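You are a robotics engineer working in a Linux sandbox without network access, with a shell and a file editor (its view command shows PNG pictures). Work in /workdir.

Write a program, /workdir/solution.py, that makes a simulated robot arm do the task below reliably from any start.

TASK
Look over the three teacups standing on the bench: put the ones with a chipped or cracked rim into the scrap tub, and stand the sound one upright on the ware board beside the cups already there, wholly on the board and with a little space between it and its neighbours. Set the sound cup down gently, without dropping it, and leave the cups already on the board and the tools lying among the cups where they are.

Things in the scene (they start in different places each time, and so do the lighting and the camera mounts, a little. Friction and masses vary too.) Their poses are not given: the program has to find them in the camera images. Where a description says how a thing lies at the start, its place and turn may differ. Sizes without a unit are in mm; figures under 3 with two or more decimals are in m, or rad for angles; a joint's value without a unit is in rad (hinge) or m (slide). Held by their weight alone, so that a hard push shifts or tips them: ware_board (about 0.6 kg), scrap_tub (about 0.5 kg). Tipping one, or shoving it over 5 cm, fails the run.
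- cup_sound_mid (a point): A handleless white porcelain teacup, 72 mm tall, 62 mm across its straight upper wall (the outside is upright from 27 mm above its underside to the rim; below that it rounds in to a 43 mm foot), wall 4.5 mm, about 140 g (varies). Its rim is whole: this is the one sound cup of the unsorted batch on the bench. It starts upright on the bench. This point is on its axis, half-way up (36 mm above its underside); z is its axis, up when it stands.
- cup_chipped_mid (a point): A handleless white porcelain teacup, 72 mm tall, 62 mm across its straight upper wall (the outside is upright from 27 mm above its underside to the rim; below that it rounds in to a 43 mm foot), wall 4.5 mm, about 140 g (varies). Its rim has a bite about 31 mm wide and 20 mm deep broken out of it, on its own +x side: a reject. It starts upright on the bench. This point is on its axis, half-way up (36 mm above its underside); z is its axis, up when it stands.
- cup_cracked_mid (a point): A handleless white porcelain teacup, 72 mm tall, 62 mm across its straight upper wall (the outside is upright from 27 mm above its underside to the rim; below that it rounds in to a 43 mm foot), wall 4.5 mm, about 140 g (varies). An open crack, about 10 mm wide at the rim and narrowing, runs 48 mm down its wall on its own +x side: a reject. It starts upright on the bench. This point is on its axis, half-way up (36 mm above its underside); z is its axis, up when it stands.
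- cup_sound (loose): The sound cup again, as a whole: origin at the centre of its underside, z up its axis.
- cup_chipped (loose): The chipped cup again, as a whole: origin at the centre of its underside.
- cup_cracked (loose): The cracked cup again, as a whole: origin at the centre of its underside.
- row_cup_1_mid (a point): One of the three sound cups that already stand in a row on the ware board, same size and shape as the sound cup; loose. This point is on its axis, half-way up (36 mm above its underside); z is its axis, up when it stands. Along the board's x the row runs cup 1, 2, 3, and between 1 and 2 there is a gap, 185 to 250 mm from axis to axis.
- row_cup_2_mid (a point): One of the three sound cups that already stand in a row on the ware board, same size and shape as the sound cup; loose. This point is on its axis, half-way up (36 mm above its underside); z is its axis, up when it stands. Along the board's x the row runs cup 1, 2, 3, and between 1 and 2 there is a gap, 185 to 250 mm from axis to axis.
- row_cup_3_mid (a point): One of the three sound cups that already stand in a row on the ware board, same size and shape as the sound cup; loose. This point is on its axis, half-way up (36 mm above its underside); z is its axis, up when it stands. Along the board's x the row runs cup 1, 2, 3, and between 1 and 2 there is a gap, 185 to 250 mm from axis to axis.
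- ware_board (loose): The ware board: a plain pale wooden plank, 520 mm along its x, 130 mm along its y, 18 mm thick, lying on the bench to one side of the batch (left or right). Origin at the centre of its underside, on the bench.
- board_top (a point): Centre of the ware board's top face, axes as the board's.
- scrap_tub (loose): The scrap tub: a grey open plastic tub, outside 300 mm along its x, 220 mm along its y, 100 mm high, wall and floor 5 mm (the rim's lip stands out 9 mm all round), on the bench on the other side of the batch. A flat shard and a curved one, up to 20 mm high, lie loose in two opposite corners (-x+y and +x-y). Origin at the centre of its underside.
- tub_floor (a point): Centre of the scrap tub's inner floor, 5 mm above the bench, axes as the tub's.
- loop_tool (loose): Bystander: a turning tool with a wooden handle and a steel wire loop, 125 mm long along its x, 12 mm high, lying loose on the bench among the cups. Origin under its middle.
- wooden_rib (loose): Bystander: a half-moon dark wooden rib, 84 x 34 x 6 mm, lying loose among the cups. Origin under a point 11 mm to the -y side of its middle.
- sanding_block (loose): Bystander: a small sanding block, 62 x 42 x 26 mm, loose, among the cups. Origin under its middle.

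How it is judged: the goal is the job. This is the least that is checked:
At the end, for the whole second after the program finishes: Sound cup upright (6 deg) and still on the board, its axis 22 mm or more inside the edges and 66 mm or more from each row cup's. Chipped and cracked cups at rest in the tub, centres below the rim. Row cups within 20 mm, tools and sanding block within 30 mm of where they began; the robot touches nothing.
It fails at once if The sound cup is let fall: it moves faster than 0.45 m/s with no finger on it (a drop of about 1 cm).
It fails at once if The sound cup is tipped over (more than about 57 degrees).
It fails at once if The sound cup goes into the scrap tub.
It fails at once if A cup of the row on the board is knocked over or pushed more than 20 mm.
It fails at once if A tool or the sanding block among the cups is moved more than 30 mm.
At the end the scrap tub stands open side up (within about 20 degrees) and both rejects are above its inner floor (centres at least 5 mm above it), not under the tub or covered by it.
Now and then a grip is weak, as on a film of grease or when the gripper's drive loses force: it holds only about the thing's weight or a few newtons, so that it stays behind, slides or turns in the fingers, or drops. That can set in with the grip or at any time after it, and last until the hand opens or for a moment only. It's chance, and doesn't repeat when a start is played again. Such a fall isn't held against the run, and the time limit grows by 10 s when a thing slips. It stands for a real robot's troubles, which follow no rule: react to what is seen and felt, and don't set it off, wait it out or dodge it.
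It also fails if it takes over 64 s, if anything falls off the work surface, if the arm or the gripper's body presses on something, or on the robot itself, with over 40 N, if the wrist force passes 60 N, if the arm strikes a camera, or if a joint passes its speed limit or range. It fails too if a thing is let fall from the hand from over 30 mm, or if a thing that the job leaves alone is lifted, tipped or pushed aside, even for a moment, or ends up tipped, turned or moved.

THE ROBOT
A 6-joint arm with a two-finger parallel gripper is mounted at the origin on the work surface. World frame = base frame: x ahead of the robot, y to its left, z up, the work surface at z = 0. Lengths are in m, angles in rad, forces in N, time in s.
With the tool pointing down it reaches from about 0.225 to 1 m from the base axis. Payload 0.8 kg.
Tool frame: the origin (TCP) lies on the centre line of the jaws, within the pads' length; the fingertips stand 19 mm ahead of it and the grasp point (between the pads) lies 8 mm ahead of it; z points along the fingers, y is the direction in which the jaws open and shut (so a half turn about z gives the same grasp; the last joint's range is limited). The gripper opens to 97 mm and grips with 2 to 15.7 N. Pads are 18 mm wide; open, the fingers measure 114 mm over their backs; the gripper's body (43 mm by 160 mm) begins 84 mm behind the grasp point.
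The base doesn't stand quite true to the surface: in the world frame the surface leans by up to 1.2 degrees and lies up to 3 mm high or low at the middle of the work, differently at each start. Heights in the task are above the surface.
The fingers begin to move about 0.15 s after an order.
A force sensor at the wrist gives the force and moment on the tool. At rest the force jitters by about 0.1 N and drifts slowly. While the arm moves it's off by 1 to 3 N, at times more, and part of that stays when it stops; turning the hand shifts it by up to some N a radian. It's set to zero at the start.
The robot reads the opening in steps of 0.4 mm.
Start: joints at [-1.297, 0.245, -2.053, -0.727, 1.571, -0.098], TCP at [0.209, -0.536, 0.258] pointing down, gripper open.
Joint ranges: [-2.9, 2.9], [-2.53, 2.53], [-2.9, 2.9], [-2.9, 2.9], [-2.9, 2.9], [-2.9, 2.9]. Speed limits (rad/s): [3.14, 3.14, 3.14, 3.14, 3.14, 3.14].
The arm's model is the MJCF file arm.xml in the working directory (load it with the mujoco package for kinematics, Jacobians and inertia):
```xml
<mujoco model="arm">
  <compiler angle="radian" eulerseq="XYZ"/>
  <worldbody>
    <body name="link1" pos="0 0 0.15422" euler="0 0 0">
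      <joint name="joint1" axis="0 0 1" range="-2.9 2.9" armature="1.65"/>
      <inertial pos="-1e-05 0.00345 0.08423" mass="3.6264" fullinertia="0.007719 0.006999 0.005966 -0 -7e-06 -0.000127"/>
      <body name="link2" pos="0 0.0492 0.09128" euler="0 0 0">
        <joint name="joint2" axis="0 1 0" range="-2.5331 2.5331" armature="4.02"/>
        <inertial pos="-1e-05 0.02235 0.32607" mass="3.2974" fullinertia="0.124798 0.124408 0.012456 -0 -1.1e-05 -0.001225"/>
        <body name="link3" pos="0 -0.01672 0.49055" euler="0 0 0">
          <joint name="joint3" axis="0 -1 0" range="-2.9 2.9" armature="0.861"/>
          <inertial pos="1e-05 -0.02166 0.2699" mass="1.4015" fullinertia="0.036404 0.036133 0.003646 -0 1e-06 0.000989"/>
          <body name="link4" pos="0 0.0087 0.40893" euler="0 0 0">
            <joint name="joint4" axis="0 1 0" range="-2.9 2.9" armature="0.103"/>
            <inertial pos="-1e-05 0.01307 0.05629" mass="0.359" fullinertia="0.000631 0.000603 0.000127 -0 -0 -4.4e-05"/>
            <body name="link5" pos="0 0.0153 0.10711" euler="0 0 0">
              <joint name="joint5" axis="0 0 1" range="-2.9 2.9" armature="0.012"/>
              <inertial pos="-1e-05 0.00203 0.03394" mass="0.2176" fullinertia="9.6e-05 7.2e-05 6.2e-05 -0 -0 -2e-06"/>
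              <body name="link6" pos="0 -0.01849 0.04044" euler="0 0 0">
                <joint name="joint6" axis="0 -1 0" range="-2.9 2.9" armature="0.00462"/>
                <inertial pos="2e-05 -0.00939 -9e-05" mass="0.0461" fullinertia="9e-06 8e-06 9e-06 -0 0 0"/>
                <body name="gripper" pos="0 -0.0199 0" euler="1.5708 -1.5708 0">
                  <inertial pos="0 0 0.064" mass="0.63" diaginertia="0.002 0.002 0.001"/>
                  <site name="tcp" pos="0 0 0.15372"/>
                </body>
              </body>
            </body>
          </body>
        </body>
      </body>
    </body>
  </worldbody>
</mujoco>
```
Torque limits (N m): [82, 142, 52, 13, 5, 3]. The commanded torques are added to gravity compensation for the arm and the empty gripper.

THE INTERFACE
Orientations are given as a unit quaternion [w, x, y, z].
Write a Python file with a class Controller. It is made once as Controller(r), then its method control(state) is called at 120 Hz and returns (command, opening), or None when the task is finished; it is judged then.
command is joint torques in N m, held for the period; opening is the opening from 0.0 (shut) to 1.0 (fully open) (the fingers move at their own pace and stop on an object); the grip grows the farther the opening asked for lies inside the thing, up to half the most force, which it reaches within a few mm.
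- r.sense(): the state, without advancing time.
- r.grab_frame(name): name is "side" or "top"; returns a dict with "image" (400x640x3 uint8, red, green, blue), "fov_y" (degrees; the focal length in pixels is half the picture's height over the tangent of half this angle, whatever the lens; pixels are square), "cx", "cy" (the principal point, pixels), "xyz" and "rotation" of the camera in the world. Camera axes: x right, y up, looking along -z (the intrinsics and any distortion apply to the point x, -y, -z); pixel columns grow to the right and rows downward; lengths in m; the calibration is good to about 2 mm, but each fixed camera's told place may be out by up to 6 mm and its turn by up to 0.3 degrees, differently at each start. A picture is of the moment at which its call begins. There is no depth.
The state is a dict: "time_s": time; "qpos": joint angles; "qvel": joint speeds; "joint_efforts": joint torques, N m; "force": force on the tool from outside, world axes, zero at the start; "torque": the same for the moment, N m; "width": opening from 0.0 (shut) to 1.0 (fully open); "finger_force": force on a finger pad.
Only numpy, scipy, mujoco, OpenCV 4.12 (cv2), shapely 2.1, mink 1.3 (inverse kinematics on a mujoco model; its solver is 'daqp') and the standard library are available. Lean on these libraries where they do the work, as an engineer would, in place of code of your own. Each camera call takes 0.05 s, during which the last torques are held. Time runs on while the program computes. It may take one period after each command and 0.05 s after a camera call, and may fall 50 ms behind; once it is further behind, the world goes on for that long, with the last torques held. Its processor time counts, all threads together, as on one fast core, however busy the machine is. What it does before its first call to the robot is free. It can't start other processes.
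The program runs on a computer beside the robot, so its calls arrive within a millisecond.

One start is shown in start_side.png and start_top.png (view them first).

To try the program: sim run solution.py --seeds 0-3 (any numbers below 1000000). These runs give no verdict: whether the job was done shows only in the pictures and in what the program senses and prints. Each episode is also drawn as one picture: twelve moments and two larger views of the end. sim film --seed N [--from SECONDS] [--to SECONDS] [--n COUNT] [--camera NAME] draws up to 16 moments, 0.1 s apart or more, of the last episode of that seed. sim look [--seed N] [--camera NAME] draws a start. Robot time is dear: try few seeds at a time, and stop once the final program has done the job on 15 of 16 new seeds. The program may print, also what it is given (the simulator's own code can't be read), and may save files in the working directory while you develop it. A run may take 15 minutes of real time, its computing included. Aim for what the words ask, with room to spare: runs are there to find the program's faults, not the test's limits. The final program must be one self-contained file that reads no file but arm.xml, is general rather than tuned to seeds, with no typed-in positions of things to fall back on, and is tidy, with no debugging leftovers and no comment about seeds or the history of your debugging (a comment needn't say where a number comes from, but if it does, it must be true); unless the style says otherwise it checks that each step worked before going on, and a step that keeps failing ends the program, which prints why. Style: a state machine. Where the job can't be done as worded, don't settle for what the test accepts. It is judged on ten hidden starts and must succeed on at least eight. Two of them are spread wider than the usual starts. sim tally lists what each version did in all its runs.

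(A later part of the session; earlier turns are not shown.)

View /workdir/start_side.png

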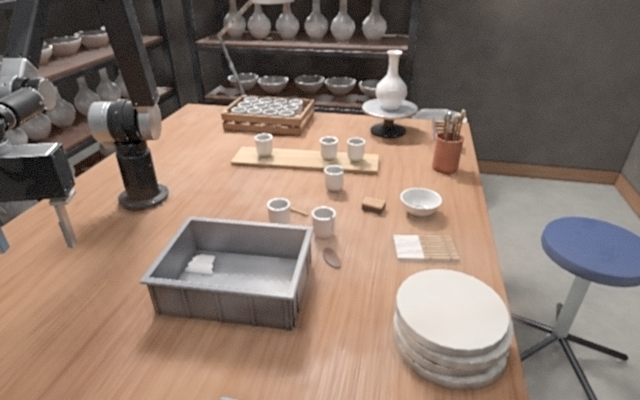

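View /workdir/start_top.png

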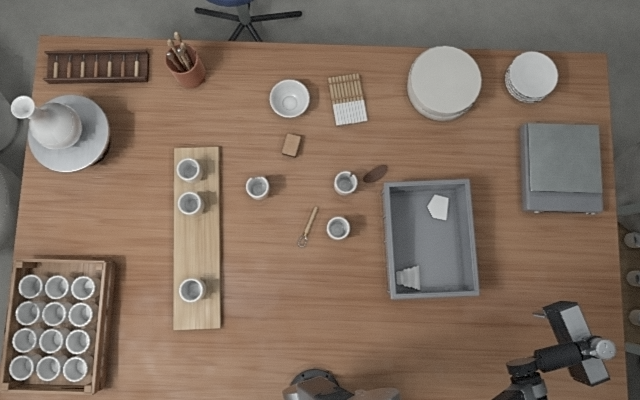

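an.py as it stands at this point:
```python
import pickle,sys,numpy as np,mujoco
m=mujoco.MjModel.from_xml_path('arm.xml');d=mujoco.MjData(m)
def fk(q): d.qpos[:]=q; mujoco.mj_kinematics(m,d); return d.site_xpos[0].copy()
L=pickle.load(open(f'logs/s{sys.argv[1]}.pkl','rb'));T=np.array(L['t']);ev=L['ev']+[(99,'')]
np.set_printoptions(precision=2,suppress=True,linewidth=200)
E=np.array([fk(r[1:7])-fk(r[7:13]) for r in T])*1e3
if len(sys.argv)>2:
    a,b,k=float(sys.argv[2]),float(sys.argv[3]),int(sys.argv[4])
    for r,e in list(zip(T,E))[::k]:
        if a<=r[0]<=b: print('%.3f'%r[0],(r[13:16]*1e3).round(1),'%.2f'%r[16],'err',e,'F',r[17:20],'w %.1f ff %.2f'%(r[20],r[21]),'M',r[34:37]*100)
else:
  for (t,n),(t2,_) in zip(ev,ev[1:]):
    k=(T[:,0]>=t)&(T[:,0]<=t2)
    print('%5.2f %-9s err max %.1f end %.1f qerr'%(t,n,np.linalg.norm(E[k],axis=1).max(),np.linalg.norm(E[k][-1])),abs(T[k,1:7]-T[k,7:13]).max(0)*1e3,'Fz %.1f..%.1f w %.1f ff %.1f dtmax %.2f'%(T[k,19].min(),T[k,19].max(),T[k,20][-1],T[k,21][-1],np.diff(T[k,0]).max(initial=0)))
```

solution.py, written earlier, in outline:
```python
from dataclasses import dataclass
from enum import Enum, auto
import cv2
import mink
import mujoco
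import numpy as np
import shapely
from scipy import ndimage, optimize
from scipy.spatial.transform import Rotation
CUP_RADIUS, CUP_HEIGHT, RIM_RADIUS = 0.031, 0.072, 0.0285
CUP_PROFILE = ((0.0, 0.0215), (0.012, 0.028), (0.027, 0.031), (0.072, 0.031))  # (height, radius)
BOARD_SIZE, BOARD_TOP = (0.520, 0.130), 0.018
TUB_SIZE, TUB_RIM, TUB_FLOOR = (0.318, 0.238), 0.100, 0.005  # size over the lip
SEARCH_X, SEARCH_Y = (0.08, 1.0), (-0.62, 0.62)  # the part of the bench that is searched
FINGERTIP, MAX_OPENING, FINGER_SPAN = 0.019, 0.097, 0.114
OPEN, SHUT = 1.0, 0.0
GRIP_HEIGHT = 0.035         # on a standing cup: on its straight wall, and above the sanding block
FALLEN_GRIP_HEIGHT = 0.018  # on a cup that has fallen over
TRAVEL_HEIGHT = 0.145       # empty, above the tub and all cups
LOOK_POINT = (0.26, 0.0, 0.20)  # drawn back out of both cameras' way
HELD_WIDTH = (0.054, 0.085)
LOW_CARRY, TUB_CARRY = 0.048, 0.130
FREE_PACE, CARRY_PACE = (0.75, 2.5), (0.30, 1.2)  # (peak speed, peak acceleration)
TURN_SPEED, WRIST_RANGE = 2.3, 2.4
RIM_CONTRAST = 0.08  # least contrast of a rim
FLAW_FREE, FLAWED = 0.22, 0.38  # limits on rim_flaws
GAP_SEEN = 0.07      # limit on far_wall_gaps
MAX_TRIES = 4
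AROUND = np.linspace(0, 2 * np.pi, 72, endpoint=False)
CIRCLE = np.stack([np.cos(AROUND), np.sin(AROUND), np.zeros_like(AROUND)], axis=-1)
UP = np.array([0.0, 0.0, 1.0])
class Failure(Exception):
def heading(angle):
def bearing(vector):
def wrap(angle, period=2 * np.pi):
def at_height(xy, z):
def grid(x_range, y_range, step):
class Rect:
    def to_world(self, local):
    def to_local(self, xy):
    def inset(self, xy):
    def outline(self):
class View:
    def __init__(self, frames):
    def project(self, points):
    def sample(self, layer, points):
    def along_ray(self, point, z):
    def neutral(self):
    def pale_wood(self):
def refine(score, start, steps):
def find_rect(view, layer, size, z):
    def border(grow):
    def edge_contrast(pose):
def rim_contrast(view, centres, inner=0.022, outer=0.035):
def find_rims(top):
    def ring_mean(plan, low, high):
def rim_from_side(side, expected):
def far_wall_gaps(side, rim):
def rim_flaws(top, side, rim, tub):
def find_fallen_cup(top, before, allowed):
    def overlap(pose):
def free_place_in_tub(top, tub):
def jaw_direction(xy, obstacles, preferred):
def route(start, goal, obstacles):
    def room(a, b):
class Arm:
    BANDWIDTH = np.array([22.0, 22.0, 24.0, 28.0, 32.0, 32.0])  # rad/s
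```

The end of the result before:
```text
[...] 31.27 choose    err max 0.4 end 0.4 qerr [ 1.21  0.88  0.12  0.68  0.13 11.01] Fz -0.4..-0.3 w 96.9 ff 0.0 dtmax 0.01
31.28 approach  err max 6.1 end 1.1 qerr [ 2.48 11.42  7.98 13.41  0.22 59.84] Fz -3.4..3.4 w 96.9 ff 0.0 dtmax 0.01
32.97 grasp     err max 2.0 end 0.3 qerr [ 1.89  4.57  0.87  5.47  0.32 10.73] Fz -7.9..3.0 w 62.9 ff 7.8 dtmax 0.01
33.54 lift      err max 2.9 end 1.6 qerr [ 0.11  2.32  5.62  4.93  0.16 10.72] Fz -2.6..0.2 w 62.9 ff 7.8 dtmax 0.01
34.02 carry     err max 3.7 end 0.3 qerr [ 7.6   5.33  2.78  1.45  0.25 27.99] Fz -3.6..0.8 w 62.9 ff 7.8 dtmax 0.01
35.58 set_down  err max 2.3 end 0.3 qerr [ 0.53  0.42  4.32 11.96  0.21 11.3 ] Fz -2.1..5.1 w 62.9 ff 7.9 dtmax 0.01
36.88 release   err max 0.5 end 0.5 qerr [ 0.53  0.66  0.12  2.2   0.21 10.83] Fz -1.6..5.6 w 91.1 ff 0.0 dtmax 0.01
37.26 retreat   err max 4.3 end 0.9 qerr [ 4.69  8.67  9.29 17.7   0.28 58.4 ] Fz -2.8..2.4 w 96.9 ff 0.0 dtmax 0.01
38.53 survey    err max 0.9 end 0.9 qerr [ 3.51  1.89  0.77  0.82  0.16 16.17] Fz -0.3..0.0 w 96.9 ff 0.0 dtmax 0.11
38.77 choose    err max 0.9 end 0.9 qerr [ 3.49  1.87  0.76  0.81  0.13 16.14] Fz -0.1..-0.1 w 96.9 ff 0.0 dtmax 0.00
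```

```bash
cd /workdir; python an.py 4 32.2 34.1 4; echo; python an.py 4 35.5 37.4 4; python - <<'E'
from solution import *
import pickle
L=pickle.load(open('logs/s4.pkl','rb')); T=np.array(L['t'])
np.set_printoptions(precision=3,suppress=True,linewidth=200)
k=(T[:,0]>6)&(T[:,0]<6.9)
print(np.c_[T[k,0],T[k,12]-T[k,6],T[k,27],T[k,33]][::3])
rows=[]
for fl,rec in L['spin']:
    r=[]
    for pose,f in rec:
        v=View([f]); P=np.array([*pose[:2],pose[2]+.03]); a=np.linspace(-.06,.06,260)
        G=P+a[None,:,None]*v.axes[:,0]+a[:,None,None]*v.axes[:,1]
        r.append(cv2.remap(f['image'],v.project(G).astype(np.float32),None,cv2.INTER_CUBIC))
    rows+=[np.hstack(r[:6]),np.hstack(r[6:])]
cv2.imwrite('z.png',np.vstack(rows)[:,:,::-1])
E
```

View /workdir/z.png

```text
32.208 [471.7  88.2  88.8] -1.57 err [ 2.38  1.   -0.13] F [ 1.38 -0.24 -1.56] w 96.9 ff 0.00 M [-0.29 -2.56  0.52]
32.242 [471.7  88.2  88. ] -1.57 err [2.07 0.99 0.06] F [ 0.97 -0.26 -0.53] w 96.9 ff 0.00 M [-0.68 -1.96  0.46]
32.275 [471.7  88.2  87.9] -1.57 err [1.77 0.97 0.04] F [ 1.26 -0.62 -0.7 ] w 96.9 ff 0.00 M [-3.02 -3.4   0.93]
32.308 [471.7  88.2  87.4] -1.57 err [1.39 0.95 0.14] F [ 1.52 -0.1  -0.17] w 96.9 ff 0.00 M [ 0.21 -4.38  1.02]
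32.342 [471.7  88.2  86.5] -1.57 err [1.02 0.93 0.23] F [1.84 0.32 0.5 ] w 96.9 ff 0.00 M [ 1.24 -3.71  1.27]
32.375 [471.7  88.2  85.1] -1.57 err [0.71 0.91 0.29] F [ 1.46 -0.41  0.38] w 96.9 ff 0.00 M [-0.94 -2.61  1.83]
32.408 [471.7  88.2  83.2] -1.57 err [0.48 0.89 0.33] F [ 1.61 -0.08 -0.04] w 96.9 ff 0.00 M [-0.8  -4.45  0.87]
32.442 [471.7  88.2  81. ] -1.57 err [0.31 0.88 0.34] F [ 0.92 -0.13 -0.18] w 96.9 ff 0.00 M [-0.71 -2.37  0.07]
32.475 [471.7  88.2  78.2] -1.57 err [0.17 0.87 0.34] F [ 1.26 -0.29 -0.35] w 96.9 ff 0.00 M [-1.7  -4.07  2.4 ]
32.508 [471.7  88.2  75.2] -1.57 err [0.03 0.86 0.19] F [-0.06 -0.44 -1.04] w 96.9 ff 0.00 M [-0.58 -2.95  2.01]
32.542 [471.7  88.2  72.2] -1.57 err [-0.02  0.86  0.15] F [ 0.13 -0.8   0.28] w 96.9 ff 0.00 M [-0.87 -1.28  1.4 ]
32.575 [471.7  88.2  69.2] -1.57 err [-0.05  0.86  0.16] F [ 0.72 -0.77 -0.13] w 96.9 ff 0.00 M [-0.49 -5.55  0.39]
32.608 [471.7  88.2  66.2] -1.57 err [-0.1   0.85  0.14] F [ 0.05 -0.9   0.54] w 96.9 ff 0.00 M [-0.86 -4.14  1.72]
32.642 [471.7  88.2  63.2] -1.57 err [-0.12  0.85  0.12] F [ 0.47 -0.53  0.17] w 96.9 ff 0.00 M [-0.66 -2.06  1.36]
32.675 [471.7  88.2  60.2] -1.57 err [-0.13  0.85  0.12] F [ 1.51 -0.07 -0.08] w 96.9 ff 0.00 M [-2.2  -3.17  1.11]
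32.708 [471.7  88.2  57.2] -1.57 err [-0.14  0.84  0.11] F [ 1.75 -0.22  1.  ] w 96.9 ff 0.00 M [-1.2  -4.07 -0.89]
32.742 [471.7  88.2  54.2] -1.57 err [-0.14  0.84  0.09] F [2.06 0.09 0.84] w 96.9 ff 0.00 M [-0.77 -5.54  1.27]
32.775 [471.7  88.2  51.2] -1.57 err [-0.15  0.85  0.08] F [1.27 0.13 1.14] w 96.9 ff 0.00 M [ 0.2  -5.61  0.47]
32.808 [471.7  88.2  48.2] -1.57 err [-0.2   0.84  0.02] F [ 1.02 -0.16  0.45] w 96.9 ff 0.00 M [ 0.11 -1.15  0.88]
32.842 [471.7  88.2  45.2] -1.57 err [-0.22  0.84 -0.01] F [ 0.44 -0.35  0.32] w 96.9 ff 0.00 M [-1.99 -2.88  1.15]
32.875 [471.7  88.2  42.2] -1.57 err [-0.21  0.84 -0.01] F [ 0.66 -0.62 -0.06] w 96.9 ff 0.00 M [-0.72 -2.84  1.33]
32.908 [471.7  88.2  39.2] -1.57 err [-0.18  0.84  0.02] F [ 0.65 -1.17 -0.12] w 96.9 ff 0.00 M [-2.58 -3.08  1.62]
32.942 [471.7  88.2  36.2] -1.57 err [-0.17  0.84  0.04] F [ 0.31 -1.68 -0.73] w 96.9 ff 0.00 M [-1.47 -2.97  1.04]
32.975 [471.7  88.2  34.7] -1.57 err [-0.26  0.84 -1.41] F [ 1.65 -0.52 -1.46] w 96.9 ff 0.00 M [  2.05 -18.94   1.92]
33.008 [471.7  88.2  34.7] -1.57 err [-0.01  0.96 -1.04] F [3.12 0.69 2.72] w 96.9 ff 0.00 M [  9.01 -18.99   1.3 ]
33.042 [471.7  88.2  34.7] -1.57 err [-0.34  0.84 -1.24] F [ 0.97 -0.73  0.19] w 96.9 ff 0.00 M [-0.22 -0.97  1.64]
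33.075 [471.7  88.2  34.7] -1.57 err [-0.46  0.76 -1.35] F [ 0.18 -1.2  -1.  ] w 96.9 ff 0.00 M [-6.2   1.68  0.78]
33.108 [471.7  88.2  34.7] -1.57 err [-0.3   0.82 -1.23] F [ 1.62 -0.69  0.48] w 96.9 ff 0.00 M [-0.83 -5.01  0.09]
33.142 [471.7  88.2  34.7] -1.57 err [-0.34  0.84 -1.26] F [ 1.46 -0.15 -0.07] w 95.8 ff 0.00 M [ 1.14 -3.92  0.35]
33.175 [471.7  88.2  34.7] -1.57 err [-0.4   0.84 -1.3 ] F [ 0.8  -0.12 -0.31] w 92.9 ff 0.00 M [-1.11 -1.26  1.93]
33.208 [471.7  88.2  34.7] -1.57 err [-0.35  0.82 -1.26] F [ 1.26 -0.25  0.02] w 89.0 ff 0.00 M [ 0.03 -3.67  0.91]
33.242 [471.7  88.2  34.7] -1.57 err [-0.35  0.83 -1.26] F [ 1.29 -0.38  0.06] w 84.3 ff 0.00 M [-1.14 -4.14  1.51]
33.275 [471.7  88.2  34.7] -1.57 err [-0.37  0.83 -1.28] F [ 1.02 -0.48 -0.1 ] w 79.6 ff 0.00 M [-2.06 -1.36  0.98]
33.308 [471.7  88.2  34.7] -1.57 err [-0.36  0.83 -1.26] F [ 1.25 -0.32 -0.  ] w 74.9 ff 0.00 M [-0.16 -1.74  1.16]
33.342 [471.7  88.2  34.7] -1.57 err [-0.33  0.69 -1.26] F [ 1.22 -0.26  0.18] w 69.8 ff 0.00 M [-1.27 -3.52  0.4 ]
33.375 [471.7  88.2  34.7] -1.57 err [-0.24  0.53 -1.12] F [ 1.09 -0.56 -0.1 ] w 65.1 ff 0.00 M [-0.94 -5.69  0.94]
33.408 [471.7  88.2  34.7] -1.57 err [-0.2   0.37 -0.97] F [ 0.89 -0.53 -1.67] w 62.9 ff 7.79 M [-1.02 -1.26  0.18]
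33.442 [471.7  88.2  34.7] -1.57 err [-0.05  0.26 -0.73] F [ 1.44 -0.45 -1.19] w 62.9 ff 7.78 M [-1.08 -4.8   1.21]
33.475 [471.7  88.2  34.7] -1.57 err [ 0.02  0.19 -0.56] F [ 0.86 -0.26 -1.62] w 62.9 ff 7.79 M [-2.28 -2.61  1.03]
33.508 [471.7  88.2  34.7] -1.57 err [ 0.1   0.12 -0.37] F [ 0.94 -0.08 -1.66] w 62.9 ff 7.79 M [-1.78 -1.71  0.33]
33.542 [471.7  88.2  34.8] -1.57 err [ 0.16  0.09 -0.21] F [ 1.37 -0.09 -1.2 ] w 62.9 ff 7.79 M [-1.05 -4.99  1.7 ]
33.575 [471.7  88.2  35. ] -1.57 err [ 0.02  0.05 -0.35] F [ 1.16 -0.09 -2.19] w 62.9 ff 7.79 M [-1.7  -3.4  -0.49]
33.608 [471.7  88.2  36.2] -1.57 err [-0.15  0.   -0.6 ] F [ 0.5  -0.12 -2.56] w 62.9 ff 7.79 M [-1.72 -1.47  1.21]
33.642 [471.7  88.2  38.5] -1.57 err [-0.28 -0.01 -0.76] F [ 1.14 -0.44 -2.01] w 62.9 ff 7.79 M [-1.08 -4.1   0.8 ]
33.675 [471.7  88.2  42.2] -1.57 err [-0.43 -0.02 -0.82] F [ 2.13  0.06 -1.95] w 62.9 ff 7.79 M [-1.11 -2.71  1.77]
33.708 [471.7  88.2  47. ] -1.57 err [-0.63 -0.03 -0.8 ] F [ 2.05 -0.41 -0.53] w 62.9 ff 7.79 M [-1.5  -4.82  1.77]
33.742 [471.7  88.2  52.7] -1.57 err [-0.96 -0.05 -0.75] F [ 1.61  0.94 -0.92] w 62.9 ff 7.79 M [-1.1  -2.7   0.36]
33.775 [471.7  88.2  58.9] -1.57 err [-1.46 -0.08 -0.74] F [ 2.88  0.96 -0.67] w 62.9 ff 7.79 M [-0.22 -3.81  2.64]
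33.808 [471.7  88.2  65.1] -1.57 err [-2.11 -0.12 -0.8 ] F [ 0.96  0.78 -1.39] w 62.9 ff 7.79 M [-0.18 -4.68  1.47]
33.842 [471.7  88.2  70.8] -1.57 err [-2.66 -0.16 -0.83] F [ 2.41  0.97 -1.25] w 62.9 ff 7.79 M [-0.5  -2.07  2.04]
33.875 [471.7  88.2  75.6] -1.57 err [-2.82 -0.16 -0.76] F [ 2.07 -0.01 -1.5 ] w 62.9 ff 7.79 M [-2.31 -0.55  1.45]
33.908 [471.7  88.2  79.3] -1.57 err [-2.67 -0.16 -0.6 ] F [ 1.51 -0.04 -1.18] w 62.9 ff 7.79 M [-1.59 -2.26 -0.2 ]
33.942 [471.7  88.2  81.6] -1.57 err [-2.34 -0.13 -0.44] F [ 1.44 -0.42 -0.52] w 62.9 ff 7.79 M [-0.68 -2.22  1.49]
33.975 [471.7  88.2  82.7] -1.57 err [-1.99 -0.11 -0.33] F [ 1.1  -0.37 -0.36] w 62.9 ff 7.79 M [-0.5  -3.65  2.17]
34.008 [471.7  88.2  83. ] -1.57 err [-1.66 -0.09 -0.34] F [ 1.57 -0.61 -1.46] w 62.9 ff 7.79 M [ 1.01 -4.67  0.3 ]
34.042 [471.7  88.2  83. ] -1.57 err [-1.38 -0.08 -0.22] F [ 1.19 -0.15 -1.41] w 62.9 ff 7.79 M [-0.72 -2.56  0.14]
34.075 [471.7  88.3  83. ] -1.57 err [-1.08 -0.19 -0.11] F [ 1.24 -0.46 -1.82] w 62.9 ff 7.79 M [-2.23 -3.4   2.71]

35.508 [447.9 333.8  83. ] -1.67 err [-0.17  0.32 -0.05] F [ 0.74 -0.21 -1.41] w 62.9 ff 7.79 M [0.61 0.25 1.42]
35.542 [447.9 333.9  83. ] -1.67 err [-0.14  0.28 -0.03] F [ 0.9  -0.32 -1.47] w 62.9 ff 7.79 M [ 0.07 -3.98  1.32]
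35.575 [447.9 333.9  83. ] -1.67 err [-0.16  0.28 -0.01] F [ 0.77 -0.12 -1.86] w 62.9 ff 7.79 M [-1.86 -0.74  0.38]
35.608 [447.9 333.9  82.6] -1.67 err [-0.16  0.27  0.09] F [ 1.78 -0.09 -0.87] w 62.9 ff 7.78 M [ 1.62 -5.78  1.18]
35.642 [447.9 333.9  81.8] -1.67 err [-0.43  0.11 -0.19] F [ 0.75 -0.16 -1.14] w 62.9 ff 7.79 M [-0.75 -1.45  0.93]
35.675 [447.9 333.9  81. ] -1.67 err [-0.74 -0.08 -0.56] F [ 1.01 -0.14 -1.87] w 62.9 ff 7.79 M [-5.6   0.4   1.18]
35.708 [447.9 333.9  80.1] -1.67 err [-0.94 -0.21 -0.75] F [ 0.83 -0.32 -1.37] w 62.9 ff 7.79 M [-1.96 -2.45  2.24]
35.742 [447.9 333.9  79.3] -1.67 err [-1.19 -0.35 -0.98] F [ 1.27  0.03 -1.59] w 62.9 ff 7.79 M [-0.97 -2.61  1.8 ]
35.775 [447.9 333.9  78.5] -1.67 err [-1.38 -0.47 -1.14] F [ 1.37  0.21 -1.49] w 62.9 ff 7.79 M [-2.34 -0.17  0.34]
35.808 [447.9 333.9  77.6] -1.67 err [-1.27 -0.41 -1.07] F [ 1.39 -0.45 -1.9 ] w 62.9 ff 7.79 M [-0.37 -1.44 -1.28]
35.842 [447.9 333.9  76.8] -1.67 err [-0.99 -0.22 -0.84] F [ 0.99 -0.35 -1.27] w 62.9 ff 7.79 M [-0.62 -1.91  2.69]
35.875 [447.9 333.9  76. ] -1.67 err [-0.6   0.   -0.54] F [ 0.97 -0.93 -1.53] w 62.9 ff 7.79 M [-1.51 -1.32 -0.85]
35.908 [447.9 333.9  75.1] -1.67 err [-0.22  0.23 -0.25] F [ 1.52 -0.6  -1.19] w 62.9 ff 7.79 M [-1.11 -3.2  -0.9 ]
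35.942 [447.9 333.9  74.3] -1.67 err [ 0.13  0.43 -0.02] F [ 1.53 -1.08 -1.2 ] w 62.9 ff 7.79 M [ 0.58 -1.53  1.  ]
35.975 [447.9 333.9  73.5] -1.67 err [0.42 0.62 0.19] F [ 1.15 -1.01 -1.35] w 62.9 ff 7.79 M [ 0.5  -4.48  0.37]
36.008 [447.9 333.9  72.6] -1.67 err [0.65 0.76 0.35] F [ 1.31 -1.01 -1.19] w 62.9 ff 7.79 M [ 0.26 -3.51  0.02]
36.042 [447.9 333.9  71.8] -1.67 err [0.87 0.89 0.49] F [ 1.61 -0.48 -1.29] w 62.9 ff 7.79 M [-2.8  -3.63 -0.03]
36.075 [447.9 333.9  71. ] -1.67 err [1.05 0.99 0.6 ] F [ 1.31 -0.26 -1.4 ] w 62.9 ff 7.79 M [-2.23 -1.12  0.36]
36.108 [447.9 333.9  70.1] -1.67 err [1.21 1.08 0.71] F [ 0.96  0.46 -1.3 ] w 62.9 ff 7.79 M [-0.54 -1.98  0.16]
36.142 [447.9 333.9  69.3] -1.67 err [1.33 1.15 0.79] F [ 1.13 -0.12 -1.26] w 62.9 ff 7.79 M [-0.63 -3.05  1.5 ]
36.175 [447.9 333.9  68.5] -1.67 err [1.45 1.22 0.85] F [ 1.45 -0.39 -1.35] w 62.9 ff 7.79 M [-1.9  -2.83  1.81]
36.208 [447.9 333.9  67.6] -1.67 err [1.54 1.28 0.9 ] F [ 1.45 -0.08 -1.42] w 62.9 ff 7.79 M [-1.46 -2.03 -0.43]
36.242 [447.9 333.9  66.8] -1.67 err [1.62 1.33 0.91] F [ 1.53 -0.05 -1.26] w 62.9 ff 7.79 M [-1.38 -2.4  -0.12]
36.275 [447.9 333.9  66. ] -1.67 err [1.59 1.33 0.9 ] F [ 1.71 -0.2  -0.86] w 62.9 ff 7.79 M [-1.06 -2.53  0.04]
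36.308 [447.9 333.9  65.1] -1.67 err [1.41 1.2  0.79] F [ 1.68 -0.07 -1.05] w 62.9 ff 7.79 M [-2.24 -1.69  2.55]
36.342 [447.9 333.9  64.3] -1.67 err [1.16 1.05 0.66] F [ 0.92  0.06 -1.52] w 62.9 ff 7.79 M [-1.51 -1.8   0.79]
36.375 [447.9 333.9  63.5] -1.67 err [0.88 0.88 0.51] F [ 1.14 -0.25 -0.83] w 62.9 ff 7.79 M [-1.16 -2.77  2.42]
36.408 [447.9 333.9  62.6] -1.67 err [0.64 0.75 0.39] F [ 1.12 -0.41 -1.22] w 62.9 ff 7.79 M [-2.97 -2.17  1.96]
36.442 [447.9 333.9  61.8] -1.67 err [0.47 0.64 0.31] F [ 1.04 -0.44 -1.23] w 62.9 ff 7.79 M [-0.68 -2.65  1.56]
36.475 [447.9 333.9  61. ] -1.67 err [0.31 0.55 0.24] F [ 1.44 -0.17 -0.68] w 62.9 ff 7.79 M [-1.07 -2.34  1.82]
36.508 [447.9 333.9  60.1] -1.67 err [0.18 0.47 0.18] F [ 1.24 -0.51 -1.7 ] w 62.9 ff 7.79 M [-1.6  -1.28  1.45]
36.542 [447.9 333.9  59.3] -1.67 err [0.07 0.41 0.14] F [ 1.01 -0.29 -1.19] w 62.9 ff 7.79 M [-2.09 -4.02  0.4 ]
36.575 [447.9 333.9  58.5] -1.67 err [0.01 0.35 0.1 ] F [ 0.95 -0.34 -1.1 ] w 62.9 ff 7.79 M [-0.76 -2.86  2.56]
36.608 [447.9 333.9  57.6] -1.67 err [-0.04  0.33  0.06] F [ 0.94 -0.31 -1.25] w 62.9 ff 7.79 M [-1.82 -1.61  1.76]
36.642 [447.9 333.9  56.8] -1.67 err [-0.09  0.32  0.01] F [ 0.81 -0.23 -0.84] w 62.9 ff 7.79 M [-1.64 -1.93  0.64]
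36.675 [447.9 333.9  56. ] -1.67 err [-0.12  0.29 -0.  ] F [ 0.91 -0.57 -0.97] w 62.9 ff 7.79 M [-1.45 -1.62  0.84]
36.708 [447.9 333.9  55.1] -1.67 err [-0.13  0.28  0.01] F [ 0.77 -0.51 -1.83] w 62.9 ff 7.79 M [-1.43 -1.98  1.83]
36.742 [447.9 333.9  54.3] -1.67 err [-0.14  0.28  0.02] F [ 1.58 -0.88 -1.47] w 62.9 ff 7.79 M [-0.48 -2.82 -0.65]
36.775 [447.9 333.9  53.5] -1.67 err [-0.13  0.28  0.05] F [ 1.44 -0.38 -1.5 ] w 62.9 ff 7.79 M [-1.36 -2.95  1.3 ]
36.808 [447.9 333.9  52.6] -1.67 err [-0.16  0.27  0.03] F [ 0.86 -0.34 -1.17] w 62.9 ff 7.79 M [-1.63 -1.99  0.12]
36.842 [447.9 333.9  51.8] -1.67 err [-0.17  0.26  0.02] F [ 1.13 -0.26 -1.54] w 62.9 ff 7.79 M [-3.07 -2.01  0.38]
36.875 [447.9 333.9  51.2] -1.67 err [-0.1   0.32 -0.1 ] F [-1.75 -0.8   5.07] w 62.9 ff 7.86 M [-25.5   40.76  -1.46]
36.908 [447.9 333.9  51.2] -1.67 err [0.15 0.43 0.07] F [ 1.58 -0.68 -0.75] w 62.9 ff 7.78 M [-4.03 -5.99  2.51]
36.942 [447.9 333.9  51.2] -1.67 err [0.09 0.41 0.01] F [ 0.86 -0.56 -1.44] w 62.9 ff 7.79 M [-4.09 -1.39  1.73]
36.975 [447.9 333.9  51.2] -1.67 err [ 0.06  0.39 -0.01] F [ 1.37 -0.44 -1.46] w 62.9 ff 7.79 M [-4.09 -0.61 -0.  ]
37.008 [447.9 333.9  51.2] -1.67 err [0.11 0.42 0.02] F [ 1.48 -0.42 -1.54] w 62.9 ff 7.79 M [-0.25 -4.74  0.63]
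37.042 [447.9 333.9  51.2] -1.67 err [0.1  0.41 0.02] F [ 1.13 -0.22 -0.75] w 63.6 ff 0.02 M [-0.82 -1.97  1.74]
37.075 [447.9 333.9  51.2] -1.67 err [0.13 0.44 0.06] F [ 1.69 -0.13 -0.28] w 66.2 ff 0.00 M [-0.47 -4.02  0.45]
37.108 [447.9 333.9  51.2] -1.67 err [0.15 0.44 0.07] F [ 1.38 -0.33 -0.36] w 70.2 ff 0.00 M [ 1.01 -3.05  0.69]
37.142 [447.9 333.9  51.2] -1.67 err [0.1  0.43 0.02] F [ 1.24 -0.39 -0.49] w 74.5 ff 0.00 M [-1.33 -3.26  1.56]
37.175 [447.9 333.9  51.2] -1.67 err [0.14 0.44 0.07] F [ 1.22 -0.35 -0.25] w 79.2 ff 0.00 M [-0.29 -3.75  0.5 ]
37.208 [447.9 333.9  51.2] -1.67 err [0.13 0.43 0.04] F [ 1.33 -0.13 -0.26] w 83.9 ff 0.00 M [-1.24 -5.16  1.31]
37.242 [447.9 333.9  51.2] -1.67 err [0.13 0.43 0.05] F [ 1.05 -0.31 -0.5 ] w 89.0 ff 0.00 M [-2.23 -4.49  1.69]
37.275 [447.9 333.9  51.3] -1.67 err [ 0.13  0.45 -0.08] F [ 1.02 -0.17 -0.28] w 92.9 ff 0.00 M [-0.69 -3.19 -0.66]
37.308 [447.9 333.9  52.7] -1.67 err [ 0.12  0.42 -1.22] F [ 0.54 -0.69 -2.64] w 95.1 ff 0.00 M [-3.28 -2.62  0.42]
37.342 [447.9 333.9  56.4] -1.67 err [ 0.53  0.66 -2.06] F [ 1.48  0.05 -1.9 ] w 95.8 ff 0.00 M [ 0.36 -8.03 -0.11]
37.375 [447.9 333.9  62.8] -1.67 err [ 0.47  0.62 -2.71] F [ 1.95  0.89 -1.08] w 96.6 ff 0.00 M [-0.08 -7.01  1.65]
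[[ 6.042 -0.023 -0.078 -0.285]
 [ 6.067 -0.022 -0.241 -0.35 ]
 [ 6.092 -0.023 -0.518 -0.416]
 [ 6.117 -0.028 -0.837 -0.495]
 [ 6.142 -0.035 -1.214 -0.567]
 [ 6.167 -0.043 -1.574 -0.614]
 [ 6.192 -0.049 -1.836 -0.613]
 [ 6.217 -0.054 -1.95  -0.591]
 [ 6.242 -0.057 -1.925 -0.544]
 [ 6.267 -0.057 -1.77  -0.474]
 [ 6.292 -0.054 -1.499 -0.406]
 [ 6.317 -0.048 -1.167 -0.325]
 [ 6.342 -0.04  -0.782 -0.247]
 [ 6.367 -0.032 -0.4   -0.206]
 [ 6.392 -0.025 -0.173 -0.244]
 [ 6.467 -0.023 -0.075 -0.286]
 [ 6.492 -0.022 -0.242 -0.35 ]
 [ 6.517 -0.023 -0.517 -0.416]
 [ 6.542 -0.028 -0.834 -0.496]
 [ 6.567 -0.035 -1.211 -0.568]
 [ 6.592 -0.043 -1.581 -0.612]
 [ 6.617 -0.049 -1.835 -0.613]
 [ 6.642 -0.054 -1.953 -0.591]
 [ 6.667 -0.057 -1.927 -0.543]
 [ 6.692 -0.057 -1.769 -0.475]
 [ 6.717 -0.054 -1.5   -0.405]
 [ 6.742 -0.048 -1.167 -0.325]
 [ 6.767 -0.04  -0.781 -0.247]
 [ 6.792 -0.032 -0.398 -0.206]
 [ 6.817 -0.025 -0.172 -0.245]
 [ 6.892 -0.023 -0.079 -0.285]]
```

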